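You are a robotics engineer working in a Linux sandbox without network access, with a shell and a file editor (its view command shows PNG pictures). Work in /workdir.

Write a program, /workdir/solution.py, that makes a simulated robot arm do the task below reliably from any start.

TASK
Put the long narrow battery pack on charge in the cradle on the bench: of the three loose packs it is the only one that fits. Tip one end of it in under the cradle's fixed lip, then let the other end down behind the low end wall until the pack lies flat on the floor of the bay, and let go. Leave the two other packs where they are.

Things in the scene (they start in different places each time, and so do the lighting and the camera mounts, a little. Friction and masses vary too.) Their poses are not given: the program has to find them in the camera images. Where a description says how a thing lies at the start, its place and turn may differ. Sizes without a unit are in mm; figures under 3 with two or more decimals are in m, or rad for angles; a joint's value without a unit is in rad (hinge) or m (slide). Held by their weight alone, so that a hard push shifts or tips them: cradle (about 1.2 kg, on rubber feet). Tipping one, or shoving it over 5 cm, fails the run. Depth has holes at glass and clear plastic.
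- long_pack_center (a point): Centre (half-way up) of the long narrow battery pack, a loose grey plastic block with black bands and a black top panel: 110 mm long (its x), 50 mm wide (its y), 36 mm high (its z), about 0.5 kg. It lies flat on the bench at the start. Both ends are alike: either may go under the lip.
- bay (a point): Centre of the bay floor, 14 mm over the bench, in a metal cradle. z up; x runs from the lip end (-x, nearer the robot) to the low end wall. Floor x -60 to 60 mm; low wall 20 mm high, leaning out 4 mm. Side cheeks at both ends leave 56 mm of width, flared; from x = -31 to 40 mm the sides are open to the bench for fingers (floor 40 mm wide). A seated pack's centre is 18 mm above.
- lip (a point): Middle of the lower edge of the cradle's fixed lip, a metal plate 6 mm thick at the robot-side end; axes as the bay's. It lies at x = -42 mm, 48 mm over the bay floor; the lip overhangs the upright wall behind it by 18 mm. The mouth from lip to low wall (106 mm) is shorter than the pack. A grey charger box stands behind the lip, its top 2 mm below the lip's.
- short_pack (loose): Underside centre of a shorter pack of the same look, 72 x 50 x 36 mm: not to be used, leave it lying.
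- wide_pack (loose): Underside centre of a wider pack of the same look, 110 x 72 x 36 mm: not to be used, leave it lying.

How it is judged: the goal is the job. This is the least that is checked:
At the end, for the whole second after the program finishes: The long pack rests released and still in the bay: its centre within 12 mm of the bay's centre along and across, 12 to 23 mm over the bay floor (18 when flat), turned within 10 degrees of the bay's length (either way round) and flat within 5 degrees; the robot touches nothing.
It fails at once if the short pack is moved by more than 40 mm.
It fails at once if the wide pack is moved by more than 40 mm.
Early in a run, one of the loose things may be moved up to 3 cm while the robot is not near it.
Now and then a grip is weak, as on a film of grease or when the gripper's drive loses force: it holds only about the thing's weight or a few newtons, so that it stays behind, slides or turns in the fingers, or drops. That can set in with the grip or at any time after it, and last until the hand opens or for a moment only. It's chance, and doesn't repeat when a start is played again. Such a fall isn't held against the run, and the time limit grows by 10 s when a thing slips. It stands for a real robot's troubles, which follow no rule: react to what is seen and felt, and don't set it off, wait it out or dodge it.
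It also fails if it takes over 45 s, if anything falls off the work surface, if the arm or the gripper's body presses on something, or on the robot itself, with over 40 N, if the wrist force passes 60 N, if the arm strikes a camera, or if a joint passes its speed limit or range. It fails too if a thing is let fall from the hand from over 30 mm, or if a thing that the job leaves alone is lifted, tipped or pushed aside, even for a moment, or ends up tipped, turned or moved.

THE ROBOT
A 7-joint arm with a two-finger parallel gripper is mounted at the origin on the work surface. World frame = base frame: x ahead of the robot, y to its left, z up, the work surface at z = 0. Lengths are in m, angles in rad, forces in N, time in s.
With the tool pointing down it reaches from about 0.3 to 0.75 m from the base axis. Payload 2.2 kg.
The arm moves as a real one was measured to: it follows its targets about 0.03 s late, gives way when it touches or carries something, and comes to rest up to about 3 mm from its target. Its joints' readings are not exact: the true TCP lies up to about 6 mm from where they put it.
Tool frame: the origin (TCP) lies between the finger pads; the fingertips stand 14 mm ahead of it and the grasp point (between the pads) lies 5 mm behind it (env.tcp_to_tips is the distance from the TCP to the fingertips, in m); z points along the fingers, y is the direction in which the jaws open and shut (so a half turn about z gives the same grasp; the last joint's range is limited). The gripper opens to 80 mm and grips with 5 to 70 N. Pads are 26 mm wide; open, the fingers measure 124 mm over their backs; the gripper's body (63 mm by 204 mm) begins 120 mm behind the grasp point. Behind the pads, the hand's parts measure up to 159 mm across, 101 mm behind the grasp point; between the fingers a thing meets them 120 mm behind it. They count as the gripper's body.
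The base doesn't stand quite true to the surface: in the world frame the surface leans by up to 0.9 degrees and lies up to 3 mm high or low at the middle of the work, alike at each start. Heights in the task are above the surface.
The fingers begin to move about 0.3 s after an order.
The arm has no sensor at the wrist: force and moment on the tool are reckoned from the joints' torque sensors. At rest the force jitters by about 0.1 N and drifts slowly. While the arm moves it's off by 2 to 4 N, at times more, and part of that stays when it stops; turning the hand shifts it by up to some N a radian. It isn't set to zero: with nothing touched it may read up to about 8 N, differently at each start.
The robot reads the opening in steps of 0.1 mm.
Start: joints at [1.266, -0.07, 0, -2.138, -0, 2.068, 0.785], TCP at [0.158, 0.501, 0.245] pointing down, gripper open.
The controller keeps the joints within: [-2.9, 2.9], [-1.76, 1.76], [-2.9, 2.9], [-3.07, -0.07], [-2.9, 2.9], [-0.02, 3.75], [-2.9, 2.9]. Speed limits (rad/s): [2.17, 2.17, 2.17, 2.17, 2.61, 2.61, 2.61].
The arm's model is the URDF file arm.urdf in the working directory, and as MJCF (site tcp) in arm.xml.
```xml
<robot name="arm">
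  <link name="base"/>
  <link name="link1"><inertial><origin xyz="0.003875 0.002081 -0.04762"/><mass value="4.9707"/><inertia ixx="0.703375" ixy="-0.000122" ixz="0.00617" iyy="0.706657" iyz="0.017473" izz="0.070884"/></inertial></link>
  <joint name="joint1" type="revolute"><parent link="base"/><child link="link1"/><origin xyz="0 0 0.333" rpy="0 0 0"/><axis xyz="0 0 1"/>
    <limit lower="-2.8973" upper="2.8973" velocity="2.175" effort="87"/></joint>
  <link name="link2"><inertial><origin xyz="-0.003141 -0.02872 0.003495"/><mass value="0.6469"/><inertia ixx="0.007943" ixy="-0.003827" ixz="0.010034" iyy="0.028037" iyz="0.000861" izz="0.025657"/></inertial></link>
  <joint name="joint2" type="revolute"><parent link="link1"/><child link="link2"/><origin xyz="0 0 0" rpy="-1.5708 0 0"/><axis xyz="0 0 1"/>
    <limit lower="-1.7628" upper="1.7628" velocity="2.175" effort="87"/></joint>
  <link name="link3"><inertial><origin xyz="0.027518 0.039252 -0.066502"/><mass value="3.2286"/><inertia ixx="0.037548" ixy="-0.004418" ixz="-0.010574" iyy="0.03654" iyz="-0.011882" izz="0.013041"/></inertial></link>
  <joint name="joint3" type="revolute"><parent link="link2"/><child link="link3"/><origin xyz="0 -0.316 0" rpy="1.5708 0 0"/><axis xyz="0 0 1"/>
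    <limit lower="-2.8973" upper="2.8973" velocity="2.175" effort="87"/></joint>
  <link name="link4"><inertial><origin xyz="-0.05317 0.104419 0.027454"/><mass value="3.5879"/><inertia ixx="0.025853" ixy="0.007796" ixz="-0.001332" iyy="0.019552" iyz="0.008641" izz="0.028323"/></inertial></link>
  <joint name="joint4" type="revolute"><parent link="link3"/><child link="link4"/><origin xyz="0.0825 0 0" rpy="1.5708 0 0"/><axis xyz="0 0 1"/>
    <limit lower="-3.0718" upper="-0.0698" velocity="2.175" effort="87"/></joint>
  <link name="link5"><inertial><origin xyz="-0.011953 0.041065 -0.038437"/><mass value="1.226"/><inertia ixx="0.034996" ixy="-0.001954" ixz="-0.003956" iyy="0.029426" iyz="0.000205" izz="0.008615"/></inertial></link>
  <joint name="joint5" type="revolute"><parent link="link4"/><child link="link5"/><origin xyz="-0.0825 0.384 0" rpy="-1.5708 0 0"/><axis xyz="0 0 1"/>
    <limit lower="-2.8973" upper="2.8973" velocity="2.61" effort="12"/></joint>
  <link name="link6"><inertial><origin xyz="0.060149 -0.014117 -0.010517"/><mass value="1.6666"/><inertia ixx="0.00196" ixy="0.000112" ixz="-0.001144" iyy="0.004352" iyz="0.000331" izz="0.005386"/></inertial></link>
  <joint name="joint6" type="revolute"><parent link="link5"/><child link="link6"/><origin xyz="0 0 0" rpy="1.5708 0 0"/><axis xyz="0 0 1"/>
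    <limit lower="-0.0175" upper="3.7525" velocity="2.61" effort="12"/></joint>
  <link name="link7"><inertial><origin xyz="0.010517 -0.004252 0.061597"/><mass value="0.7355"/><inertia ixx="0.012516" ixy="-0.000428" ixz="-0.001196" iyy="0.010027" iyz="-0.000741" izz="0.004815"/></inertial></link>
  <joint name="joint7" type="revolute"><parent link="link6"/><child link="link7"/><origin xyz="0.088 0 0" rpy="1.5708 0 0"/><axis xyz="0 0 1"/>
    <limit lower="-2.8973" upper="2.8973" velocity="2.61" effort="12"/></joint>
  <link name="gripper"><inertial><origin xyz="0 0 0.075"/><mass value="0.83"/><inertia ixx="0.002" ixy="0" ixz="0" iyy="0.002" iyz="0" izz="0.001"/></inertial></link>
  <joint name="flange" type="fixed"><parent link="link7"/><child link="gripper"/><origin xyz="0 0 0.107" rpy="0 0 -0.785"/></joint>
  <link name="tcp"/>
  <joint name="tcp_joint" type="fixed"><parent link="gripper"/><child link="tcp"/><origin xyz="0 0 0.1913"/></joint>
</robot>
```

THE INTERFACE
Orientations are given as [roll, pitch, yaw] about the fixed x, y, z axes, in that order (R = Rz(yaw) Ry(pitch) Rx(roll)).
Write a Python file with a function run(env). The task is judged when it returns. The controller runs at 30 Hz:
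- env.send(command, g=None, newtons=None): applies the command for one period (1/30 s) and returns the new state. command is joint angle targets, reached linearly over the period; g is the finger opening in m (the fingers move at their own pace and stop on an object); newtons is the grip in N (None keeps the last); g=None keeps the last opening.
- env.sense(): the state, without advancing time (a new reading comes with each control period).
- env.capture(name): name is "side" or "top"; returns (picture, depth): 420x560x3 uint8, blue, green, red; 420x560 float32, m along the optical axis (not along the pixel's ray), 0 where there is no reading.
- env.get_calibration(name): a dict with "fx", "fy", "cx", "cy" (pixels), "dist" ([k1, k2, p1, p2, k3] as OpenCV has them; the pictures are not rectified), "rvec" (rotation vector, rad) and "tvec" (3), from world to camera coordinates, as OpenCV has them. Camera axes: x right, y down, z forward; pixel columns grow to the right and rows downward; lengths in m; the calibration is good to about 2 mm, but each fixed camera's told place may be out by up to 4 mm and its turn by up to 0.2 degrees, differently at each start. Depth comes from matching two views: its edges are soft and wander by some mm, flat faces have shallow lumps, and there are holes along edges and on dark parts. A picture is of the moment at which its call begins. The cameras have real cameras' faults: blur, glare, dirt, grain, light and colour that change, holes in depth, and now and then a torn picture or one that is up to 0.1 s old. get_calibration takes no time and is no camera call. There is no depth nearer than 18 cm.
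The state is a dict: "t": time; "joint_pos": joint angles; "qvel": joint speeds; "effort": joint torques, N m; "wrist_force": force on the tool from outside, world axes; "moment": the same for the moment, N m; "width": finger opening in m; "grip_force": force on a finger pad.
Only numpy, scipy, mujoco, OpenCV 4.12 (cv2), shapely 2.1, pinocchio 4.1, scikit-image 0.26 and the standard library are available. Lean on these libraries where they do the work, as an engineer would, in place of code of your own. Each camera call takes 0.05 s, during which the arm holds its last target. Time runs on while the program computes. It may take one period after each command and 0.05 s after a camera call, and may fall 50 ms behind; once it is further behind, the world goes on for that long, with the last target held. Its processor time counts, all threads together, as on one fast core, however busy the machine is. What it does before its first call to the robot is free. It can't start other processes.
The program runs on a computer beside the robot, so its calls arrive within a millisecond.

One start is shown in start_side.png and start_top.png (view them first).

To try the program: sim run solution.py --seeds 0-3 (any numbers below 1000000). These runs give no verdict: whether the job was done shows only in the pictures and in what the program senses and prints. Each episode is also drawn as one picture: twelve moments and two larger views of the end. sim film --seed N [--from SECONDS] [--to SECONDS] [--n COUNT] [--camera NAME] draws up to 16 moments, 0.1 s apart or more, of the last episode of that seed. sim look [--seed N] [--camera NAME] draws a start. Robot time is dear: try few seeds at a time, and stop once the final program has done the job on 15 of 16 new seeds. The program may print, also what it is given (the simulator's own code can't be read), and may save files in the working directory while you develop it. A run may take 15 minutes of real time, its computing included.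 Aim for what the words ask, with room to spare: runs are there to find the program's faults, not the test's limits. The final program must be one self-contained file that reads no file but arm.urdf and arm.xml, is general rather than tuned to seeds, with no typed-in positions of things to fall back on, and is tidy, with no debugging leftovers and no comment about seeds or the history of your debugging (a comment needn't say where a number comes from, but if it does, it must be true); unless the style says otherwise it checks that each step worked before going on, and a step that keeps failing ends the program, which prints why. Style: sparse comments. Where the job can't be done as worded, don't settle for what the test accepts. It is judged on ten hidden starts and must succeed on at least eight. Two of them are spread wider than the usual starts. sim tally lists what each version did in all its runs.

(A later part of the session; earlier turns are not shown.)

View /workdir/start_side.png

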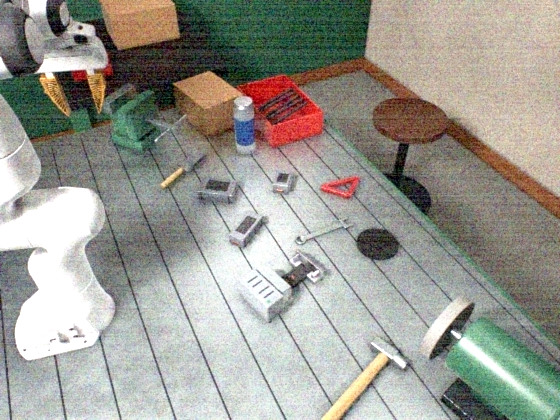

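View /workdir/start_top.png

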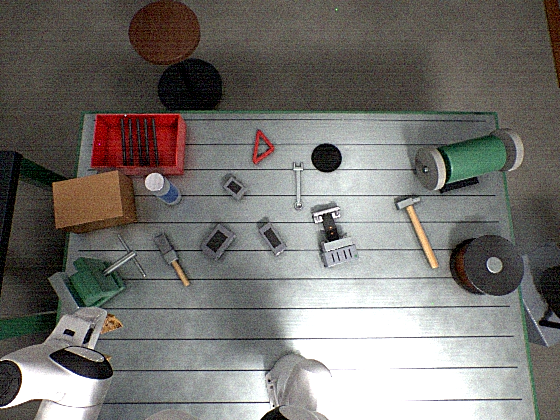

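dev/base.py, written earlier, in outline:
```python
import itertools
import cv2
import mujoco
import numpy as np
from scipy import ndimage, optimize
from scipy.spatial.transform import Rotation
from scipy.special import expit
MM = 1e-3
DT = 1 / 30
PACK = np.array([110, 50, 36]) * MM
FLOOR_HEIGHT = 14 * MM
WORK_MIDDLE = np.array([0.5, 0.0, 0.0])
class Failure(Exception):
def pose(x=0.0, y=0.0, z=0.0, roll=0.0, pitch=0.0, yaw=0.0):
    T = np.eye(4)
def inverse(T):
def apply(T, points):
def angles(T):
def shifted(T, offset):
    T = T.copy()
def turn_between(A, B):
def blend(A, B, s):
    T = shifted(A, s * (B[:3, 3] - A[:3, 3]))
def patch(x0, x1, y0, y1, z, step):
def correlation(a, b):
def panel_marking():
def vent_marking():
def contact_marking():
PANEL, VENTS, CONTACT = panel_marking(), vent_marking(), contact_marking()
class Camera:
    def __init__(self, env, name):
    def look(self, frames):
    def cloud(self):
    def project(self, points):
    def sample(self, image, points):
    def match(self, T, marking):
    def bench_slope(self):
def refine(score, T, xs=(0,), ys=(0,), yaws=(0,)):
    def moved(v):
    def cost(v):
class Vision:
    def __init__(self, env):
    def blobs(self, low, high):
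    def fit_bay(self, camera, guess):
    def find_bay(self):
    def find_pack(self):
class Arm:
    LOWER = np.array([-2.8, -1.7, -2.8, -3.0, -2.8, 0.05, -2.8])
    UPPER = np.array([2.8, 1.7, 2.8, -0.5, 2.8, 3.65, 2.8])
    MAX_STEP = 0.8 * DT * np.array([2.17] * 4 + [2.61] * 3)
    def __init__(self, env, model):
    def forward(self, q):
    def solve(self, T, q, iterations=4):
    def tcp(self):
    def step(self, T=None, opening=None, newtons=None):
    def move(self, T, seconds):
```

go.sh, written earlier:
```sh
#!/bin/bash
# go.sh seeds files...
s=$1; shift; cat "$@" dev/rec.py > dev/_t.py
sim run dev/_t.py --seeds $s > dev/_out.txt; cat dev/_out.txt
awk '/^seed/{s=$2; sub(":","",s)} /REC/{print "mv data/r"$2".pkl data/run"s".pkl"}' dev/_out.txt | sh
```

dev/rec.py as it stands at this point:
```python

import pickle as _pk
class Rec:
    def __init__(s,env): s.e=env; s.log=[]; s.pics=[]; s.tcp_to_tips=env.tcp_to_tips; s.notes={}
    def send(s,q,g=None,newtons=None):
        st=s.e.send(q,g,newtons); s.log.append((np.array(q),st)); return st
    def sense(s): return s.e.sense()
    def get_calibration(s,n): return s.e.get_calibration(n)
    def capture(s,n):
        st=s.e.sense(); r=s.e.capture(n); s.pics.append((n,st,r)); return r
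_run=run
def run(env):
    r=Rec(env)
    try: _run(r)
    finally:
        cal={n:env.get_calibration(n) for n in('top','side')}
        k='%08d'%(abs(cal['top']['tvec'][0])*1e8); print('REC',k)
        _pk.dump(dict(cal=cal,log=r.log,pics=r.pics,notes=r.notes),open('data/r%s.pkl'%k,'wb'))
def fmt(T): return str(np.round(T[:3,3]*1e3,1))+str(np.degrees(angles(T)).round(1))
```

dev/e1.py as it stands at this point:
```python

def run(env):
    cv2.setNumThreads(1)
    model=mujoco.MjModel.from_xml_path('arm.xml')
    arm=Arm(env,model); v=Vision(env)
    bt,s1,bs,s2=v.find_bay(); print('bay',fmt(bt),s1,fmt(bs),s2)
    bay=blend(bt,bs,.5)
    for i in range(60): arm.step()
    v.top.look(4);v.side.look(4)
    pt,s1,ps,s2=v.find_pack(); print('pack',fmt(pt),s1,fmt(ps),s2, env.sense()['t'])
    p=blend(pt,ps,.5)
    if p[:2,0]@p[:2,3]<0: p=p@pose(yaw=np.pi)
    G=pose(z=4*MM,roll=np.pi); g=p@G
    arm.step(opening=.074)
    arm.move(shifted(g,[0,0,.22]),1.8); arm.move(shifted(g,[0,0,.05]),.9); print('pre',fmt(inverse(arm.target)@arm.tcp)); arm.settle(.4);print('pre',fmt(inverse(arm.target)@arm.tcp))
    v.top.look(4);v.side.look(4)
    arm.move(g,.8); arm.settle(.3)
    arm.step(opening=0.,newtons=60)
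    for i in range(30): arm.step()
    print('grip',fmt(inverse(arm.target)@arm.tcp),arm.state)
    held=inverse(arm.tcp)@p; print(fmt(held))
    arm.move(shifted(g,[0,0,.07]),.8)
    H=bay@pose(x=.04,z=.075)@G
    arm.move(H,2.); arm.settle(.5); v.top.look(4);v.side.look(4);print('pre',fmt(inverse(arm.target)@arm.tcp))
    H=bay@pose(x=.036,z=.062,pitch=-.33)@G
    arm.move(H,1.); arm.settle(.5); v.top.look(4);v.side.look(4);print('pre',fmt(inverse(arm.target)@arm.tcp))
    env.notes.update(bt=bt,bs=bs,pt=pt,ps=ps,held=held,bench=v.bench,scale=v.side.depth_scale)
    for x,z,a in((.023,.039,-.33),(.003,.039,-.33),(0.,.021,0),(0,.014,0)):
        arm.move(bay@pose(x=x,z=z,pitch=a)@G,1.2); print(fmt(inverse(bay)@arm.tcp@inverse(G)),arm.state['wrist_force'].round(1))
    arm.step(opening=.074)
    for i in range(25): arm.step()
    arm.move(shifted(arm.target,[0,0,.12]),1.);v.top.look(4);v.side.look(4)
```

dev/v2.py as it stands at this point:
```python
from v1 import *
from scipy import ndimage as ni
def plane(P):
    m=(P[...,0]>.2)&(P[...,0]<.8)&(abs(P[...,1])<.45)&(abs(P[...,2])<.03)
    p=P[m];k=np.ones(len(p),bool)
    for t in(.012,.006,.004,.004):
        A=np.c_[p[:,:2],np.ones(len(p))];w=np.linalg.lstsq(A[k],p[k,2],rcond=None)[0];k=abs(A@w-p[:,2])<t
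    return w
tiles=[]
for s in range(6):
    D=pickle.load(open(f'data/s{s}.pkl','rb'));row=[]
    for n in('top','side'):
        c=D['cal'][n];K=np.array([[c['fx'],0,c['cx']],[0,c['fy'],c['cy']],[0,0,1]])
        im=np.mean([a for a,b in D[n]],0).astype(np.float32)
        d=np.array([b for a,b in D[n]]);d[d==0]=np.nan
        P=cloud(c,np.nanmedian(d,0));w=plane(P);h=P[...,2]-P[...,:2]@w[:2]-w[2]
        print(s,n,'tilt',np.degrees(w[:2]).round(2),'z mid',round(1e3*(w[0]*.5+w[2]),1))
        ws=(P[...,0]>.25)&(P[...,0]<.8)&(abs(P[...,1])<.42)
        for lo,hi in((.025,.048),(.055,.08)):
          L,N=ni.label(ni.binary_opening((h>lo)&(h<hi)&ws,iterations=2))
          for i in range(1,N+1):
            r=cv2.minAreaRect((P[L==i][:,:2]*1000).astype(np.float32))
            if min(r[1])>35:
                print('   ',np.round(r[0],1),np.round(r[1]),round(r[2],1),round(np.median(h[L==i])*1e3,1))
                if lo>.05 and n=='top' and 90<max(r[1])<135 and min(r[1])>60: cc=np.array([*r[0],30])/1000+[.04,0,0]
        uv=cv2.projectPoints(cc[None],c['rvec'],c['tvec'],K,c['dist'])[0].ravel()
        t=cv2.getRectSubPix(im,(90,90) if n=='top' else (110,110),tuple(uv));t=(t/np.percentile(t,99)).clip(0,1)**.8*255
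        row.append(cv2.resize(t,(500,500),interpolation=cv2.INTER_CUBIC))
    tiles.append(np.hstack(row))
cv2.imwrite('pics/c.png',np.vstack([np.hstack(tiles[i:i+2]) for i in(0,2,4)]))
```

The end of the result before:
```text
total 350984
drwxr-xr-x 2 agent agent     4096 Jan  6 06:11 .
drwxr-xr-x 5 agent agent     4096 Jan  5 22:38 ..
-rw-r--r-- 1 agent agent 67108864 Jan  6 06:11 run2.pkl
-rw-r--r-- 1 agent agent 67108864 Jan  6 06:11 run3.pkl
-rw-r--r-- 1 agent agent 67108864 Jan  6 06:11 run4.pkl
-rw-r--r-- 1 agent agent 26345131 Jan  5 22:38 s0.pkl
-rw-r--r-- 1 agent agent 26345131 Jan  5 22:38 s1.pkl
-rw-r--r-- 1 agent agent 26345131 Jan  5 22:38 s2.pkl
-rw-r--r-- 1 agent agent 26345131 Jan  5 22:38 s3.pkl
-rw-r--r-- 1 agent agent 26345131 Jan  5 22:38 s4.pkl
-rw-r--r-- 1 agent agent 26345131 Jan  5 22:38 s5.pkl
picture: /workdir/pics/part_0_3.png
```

```bash
cd /workdir; python - <<'E'
s=open('dev/rec.py').read()
s=s.replace("s.pics.append((n,st,r)); return r","""
        if not s.pics or s.pics[-1]['n']!=n or s.pics[-1]['i']!=len(s.log): s.pics.append(dict(n=n,i=len(s.log),st=st,f=[]))
        s.pics[-1]['f'].append(r); return r""").replace("capture(n); \n","capture(n)\n")
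s=s.replace("        _pk.dump(dict(cal=cal,log=r.log,pics=r.pics,","""        for p in r.pics:
            f=p.pop('f'); p['im']=np.mean([a for a,b in f],0).round().astype(np.uint8); d=np.array([b for a,b in f])
            p['d']=(d.sum(0)/np.maximum((d>0).sum(0),1)*1e4).clip(0,65000).astype(np.uint16)
        _pk.dump(dict(cal=cal,log=r.log,pics=r.pics[:45],""")
open('dev/rec.py','w').write(s)
s=open('dev/e1.py').read()
a=s.index("    H=bay@pose(x=.04");b=s.index("    H=bay@pose(x=.036")
s=s[:a]+"""    for yaw,t in((1.2,2),(.8,.7),(.4,.7),(0,.7)):
        arm.move(bay@pose(x=.04,z=.062,yaw=yaw)@G,t); arm.settle(.3); v.side.look(4)
"""+s[b:s.index("    for x,z,a")]+"""    arm.move(bay@pose(x=.026,z=.030,pitch=-.33)@G,2.5);v.side.look(4)
    arm.step(opening=.074)
    for i in range(25): arm.step()
    arm.move(shifted(arm.target,[0,0,.12]),1.);arm.move(shifted(arm.target,[-.1,.33,0]),1.5);v.top.look(4);v.side.look(4)
"""
s=s.replace("print('grip',fmt(inverse(arm.target)@arm.tcp),arm.state)","")
open('dev/e2.py','w').write(s)
E
dev/go.sh 0-2 dev/base.py dev/e2.py
cat > dev/ld.py <<'E'
import pickle,sys,numpy as np,cv2
sys.path.insert(0,'.')
np.set_printoptions(suppress=True,linewidth=170,precision=2)
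class E:
    def __init__(s,n): s.D=pickle.load(open(f'data/run{n}.pkl','rb'))
    def get_calibration(s,n): return s.D['cal'][n]
def setp(c,p):
    c.grey=cv2.cvtColor(p['im'],cv2.COLOR_BGR2GRAY).astype(np.float32);c.depth=np.where(p['d']>0,p['d']/1e4,np.nan).astype(np.float32)
E
cat > dev/v4.py <<'E'
from ld import *
from base import *
m=mujoco.MjModel.from_xml_path('arm.xml');rows=[]
for s in range(3):
    e=E(s);D=e.D;e.sense=lambda:D['log'][0][1];a=Arm(e,m);c=Camera(e,'side');row=[]
    v,u=c.project(apply(D['notes']['bs'],np.array([[.02,0,.05]])))
    for p in [p for p in D['pics'] if p['n']=='side'][3:]:
        t=cv2.getRectSubPix(p['im'],(90,90),(u[0],v[0])).astype(float);t=(t/np.percentile(t,99)).clip(0,1)**.7*255
        row.append(cv2.resize(t.astype(np.uint8),(280,280),interpolation=cv2.INTER_CUBIC))
    rows.append(np.hstack(row))
cv2.imwrite('pics/c.png',np.vstack(rows))
E
python dev/v4.py
```

View /workdir/pics/c.png

```text
seed 0: ran (25.77 s, 0.13 s of it while the program computed)
  peaks (forces smoothed over 0.04 s; joint_speed as a share of its limit): {'wrist_N': 7.61, 'joint_speed': 0.4}
  printed:
    bay [ 541.8 -286.2   15. ][  0.2  -0.6 -25.2] 0.9593425211226929 [ 536.8 -289.5   14.9][  0.2  -0.6 -25.5] 0.9643608936443278
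    pack [443.8 210.2  17. ][-0.7  0.1 89.9] 0.9344845207775311 [438.3 204.7  16.9][-0.6  0.1 91. ] 0.9657221533047129 3.05
    pre [-0.2 -0.5  2.9][ 0.1  0.  -0. ]
    pre [-0.6 -0.9 -0.2][ 0.1 -0.1  0. ]
    [0.1 0.4 4.2][1.799e+02 1.000e-01 0.000e+00]
    pre [-1.2 -0.2  0.2][ 0.1 -0.1 -0. ]
    REC 03177901
seed 1: ran (25.71 s, 0.07 s of it while the program computed)
  peaks (forces smoothed over 0.04 s; joint_speed as a share of its limit): {'wrist_N': 7.02, 'joint_speed': 0.52}
  printed:
    bay [ 523.1 -146.9   14.6][-0.3 -0.6 19.6] 0.8921185639771687 [ 526.6 -160.4   14.7][-0.3 -0.6 17.9] 0.9753660453375559
    pack [469.4 177.2  17.2][-0.3 -0.6 17.8] 0.9716660223316905 [472.5 164.2  17.3][-0.3 -0.6 17.6] 0.9663060791731047 3.0
    pre [-0.8 -0.3  3. ][ 0.1 -0.2  0. ]
    pre [-1.1  0.1 -0. ][-0.  -0.2  0. ]
    [-0.1 -0.4  4.3][-180.    0.   -0.]
    pre [ 0.1 -0.  -0.2][-0.  0. -0.]
    REC 06419611
seed 2: ran (25.69 s, 0.06 s of it while the program computed)
  peaks (forces smoothed over 0.04 s; joint_speed as a share of its limit): {'wrist_N': 10.29, 'joint_speed': 0.43}
  printed:
    bay [ 584.4 -202.2   16.1][  0.2  -1.  -21.3] 0.9078644571634764 [ 583.5 -200.3   16. ][  0.2  -1.  -21.8] 0.9156928620892634
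    pack [387.2 376.2  14.9][-0.8 -0.6 41.6] 0.9818813850174531 [386.  378.2  14.9][-0.8 -0.6 42.1] 0.9818420981944856 3.0
    pre [-0.9 -0.   3.1][ 0.1 -0.2  0. ]
    pre [-1.2 -0.2  0.1][-0.  -0.2  0. ]
    [-0.1 -0.1  4.3][-180.    0.   -0.]
    pre [-0.8  0.2 -0.1][-0. -0. -0.]
    REC 02084587
seed 0 drawn, picture: /workdir/pics/film_12_0.png
seed 1 drawn, picture: /workdir/pics/film_12_1.png
seed 2 drawn, picture: /workdir/pics/film_12_2.png
3 run
```

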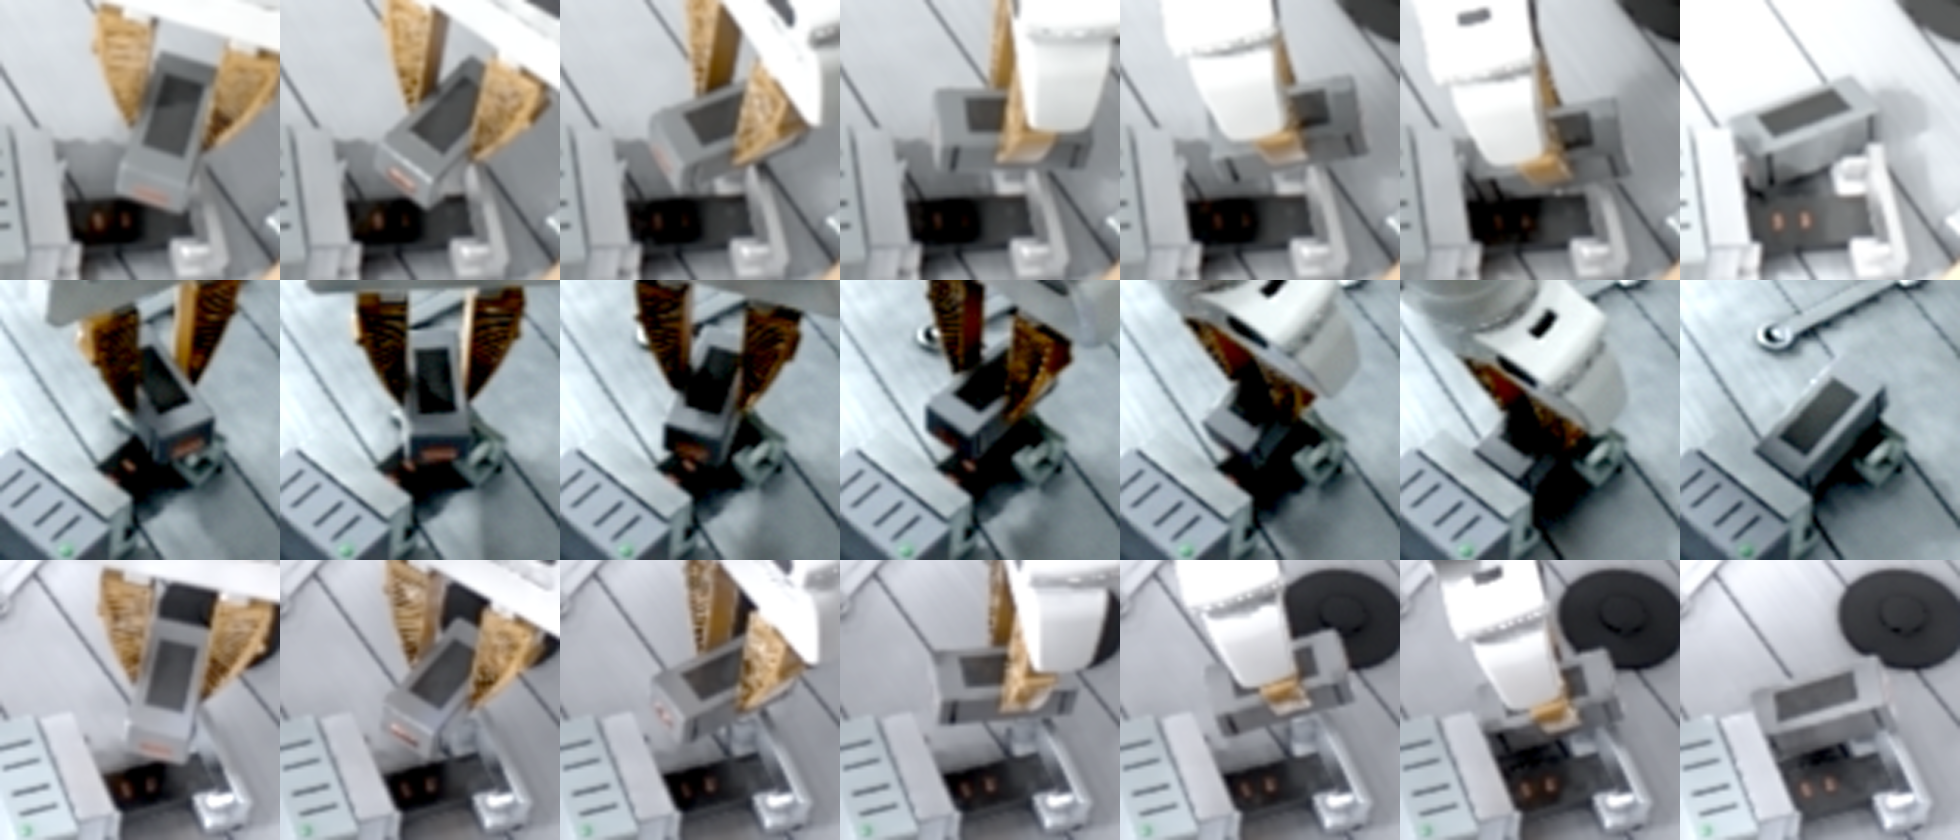

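```bash
cd /workdir; cat > dev/v5.py <<'E'
from ld import *
from base import *
m=mujoco.MjModel.from_xml_path('arm.xml');rows=[]
def fmt(T): return str(np.round(T[:3,3]*1e3,1))+str(np.degrees(angles(T)).round(1))
for s in range(3):
    e=E(s);D=e.D;N=D['notes'];e.sense=lambda:D['log'][0][1];a=Arm(e,m);c=Camera(e,'side');c.depth_scale=N['scale'];row=[]
    v,u=c.project(apply(N['bs'],np.array([[-.01,0,.03]])))
    ps=[p for p in D['pics'] if p['n']=='side']
    for i,p in enumerate(ps):
        if i in(1,2):continue
        setp(c,p);P=a.forward(p['st']['joint_pos'])@N['held']
        b,sc=Vision.fit_bay(None,c,N['bs'])
        def dz(T,pts):
            w=apply(T,pts);d=c.sample(c.depth,w)*c.depth_scale;ex=((w-c.place)@c.R.T)[:,2]
            return (ex-d)/ex*(c.place[2]-w[:,2])*1e3
        print(s,i,'t%.1f'%p['st']['t'],'bay',fmt(inverse(N['bs'])@b),'%.2f dz %.1f'%(sc,np.nanmedian(dz(b,VENTS[0]))),end=' ')
        if 3<=i<=8:
            vis=dz(P,PANEL[0])<8;M=(PANEL[0][vis],PANEL[1][vis])
            if vis.sum()>50:
                F,sc=refine(lambda T:c.match(T,M),P,range(-12,13,3),range(-12,13,3))
                print('pack err',N['bs'][:3,:3].T@(F-P)[:3,3]*1e3,'yaw %.1f sc %.2f vis %.2f dz %.1f'%(np.degrees(angles(inverse(P)@F)[2]),sc,vis.mean(),np.nanmedian(dz(F,M[0]))),end='')
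        print()
        if i in(0,3,6,9):
            t=cv2.getRectSubPix(p['im'],(110,110),(u[0],v[0])).astype(float);t=(t/np.percentile(t,99)).clip(0,1)**.7*255
            t=cv2.resize(t.astype(np.uint8),None,fx=3,fy=3,interpolation=cv2.INTER_CUBIC)
            for T,(x,y,z),col in [(N['bs'],(60,20,0),(0,255,0))]+[(P,(33,15,18),(0,0,255))]*(i in(3,6)):
                vv,uu=c.project(apply(T,np.array([[x,y,z],[x,-y,z],[-x,-y,z],[-x,y,z]])*MM))
                cv2.polylines(t,[np.c_[(uu-u)*3+164.5,(vv-v)*3+164.5].round().astype(np.int32)],True,col)
            row.append(t)
    rows.append(np.hstack(row))
cv2.imwrite('pics/d.png',np.vstack(rows))
E
python dev/v5.py
```

View /workdir/pics/d.png

```text
0 0 t0.3 bay [ 0.  0. -0.][0. 0. 0.] 0.96 dz -0.4 
0 3 t12.0 bay [-0.2 -5.1  0. ][ 0.   0.  -1.9] 0.43 dz -2.8 pack err [-0.65 -1.04 -0.  ] yaw 2.0 sc 0.86 vis 0.96 dz -0.9
0 4 t13.2 bay [-2.2  3.6 -0. ][0.  0.  3.2] 0.45 dz -3.4 pack err [-0.25  0.06 -0.  ] yaw 2.7 sc 0.88 vis 0.76 dz -1.7
0 5 t14.4 bay [-2.7 -0.4  0. ][0.  0.  0.9] 0.51 dz -6.3 pack err [-0.95 -1.54 -0.  ] yaw 0.6 sc 0.98 vis 0.54 dz -3.3
0 6 t15.7 bay [-0.1  2.5  0. ][0.  0.  2.5] 0.40 dz -4.0 pack err [-0.78 -1.06  0.  ] yaw 1.1 sc 0.99 vis 0.38 dz -4.0
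0 7 t17.6 bay [-14.   19.7   0. ][ 0.   0.  13.8] 0.40 dz -10.5 pack err [ 0.79 -4.72  0.27] yaw 5.2 sc 0.81 vis 0.35 dz -2.3
0 8 t20.4 bay [-6.4 15.3 -0. ][ 0.   0.  10.5] 0.42 dz -4.3 pack err [ 1.49 -3.53  0.52] yaw 1.8 sc 0.82 vis 0.33 dz -3.2
0 9 t24.2 bay [-2.4  8.4  0. ][0. 0. 6.] 0.48 dz -4.8 
1 0 t0.3 bay [0.  0.1 0. ][-0.  0.  0.] 0.97 dz 2.0 
1 3 t11.9 bay [-0.2  0.   0. ][-0.  0.  0.] 0.96 dz 1.5 pack err [-0.78 -4.03 -0.01] yaw 0.3 sc 0.91 vis 0.64 dz -1.1
1 4 t13.2 bay [-0.1  0.9  0. ][-0.   0.   0.5] 0.85 dz 1.7 pack err [-2.97 -5.51 -0.01] yaw -0.4 sc 0.88 vis 0.85 dz -1.2
1 5 t14.4 bay [-0.2  0.   0. ][-0.  0.  0.] 0.95 dz 1.8 pack err [-2.19 -5.16 -0.  ] yaw -1.1 sc 0.82 vis 0.88 dz 0.2
1 6 t15.6 bay [-0.1 -0.1  0. ][-0.  0. -0.] 0.96 dz 1.7 pack err [-1.67 -3.63 -0.  ] yaw 0.2 sc 0.85 vis 0.66 dz 0.6
1 7 t17.6 bay [ 1.3 -3.4  0. ][ 0.  0. -2.] 0.67 dz 1.7 pack err [-0.17 -6.3  -0.09] yaw -3.8 sc 0.73 vis 0.45 dz -0.2
1 8 t20.3 bay [0.1 3.5 0. ][0. 0. 2.] 0.75 dz 1.7 pack err [ 1.26 -3.07  0.41] yaw 0.6 sc 0.72 vis 0.45 dz 1.6
1 9 t24.1 bay [0.1 4.  0. ][0.  0.  2.3] 0.71 dz 0.9 
2 0 t0.3 bay [-0.  0. -0.][0. 0. 0.] 0.92 dz 0.5 
2 3 t11.9 bay [ 5.  11.9 -0. ][ 0.  0. 11.] 0.35 dz -54.1 pack err [1.37 0.92 0.  ] yaw -0.1 sc 0.91 vis 0.96 dz 0.8
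2 4 t13.2 bay [ 0.2 21.5 -0. ][ 0.   0.  17.1] 0.26 dz -52.8 pack err [-0.7   2.58  0.01] yaw 0.6 sc 0.95 vis 0.82 dz 0.1
2 5 t14.4 bay [ 0.3 19.3  0. ][ 0.   0.  15.9] 0.33 dz -54.1 pack err [-1.91  4.51 -0.  ] yaw 1.3 sc 0.97 vis 0.57 dz 0.9
2 6 t15.6 bay [6.2 5.3 0. ][0.  0.  7.1] 0.30 dz -56.0 pack err [-2.75  6.6   0.  ] yaw -0.1 sc 0.98 vis 0.45 dz -0.0
2 7 t17.6 bay [ 1.4 13.6  0. ][ 0.   0.  12.5] 0.20 dz -50.3 pack err [-1.06  5.74 -0.35] yaw 0.6 sc 0.97 vis 0.46 dz -0.4
2 8 t20.3 bay [ 1.1 14.3  0. ][ 0.  0. 13.] 0.34 dz -56.0 pack err [-0.44  6.44 -0.13] yaw 0.4 sc 0.94 vis 0.41 dz -0.6
2 9 t24.1 bay [ 2.2 13.5 -0. ][ 0.   0.  12.3] 0.39 dz -56.8
```

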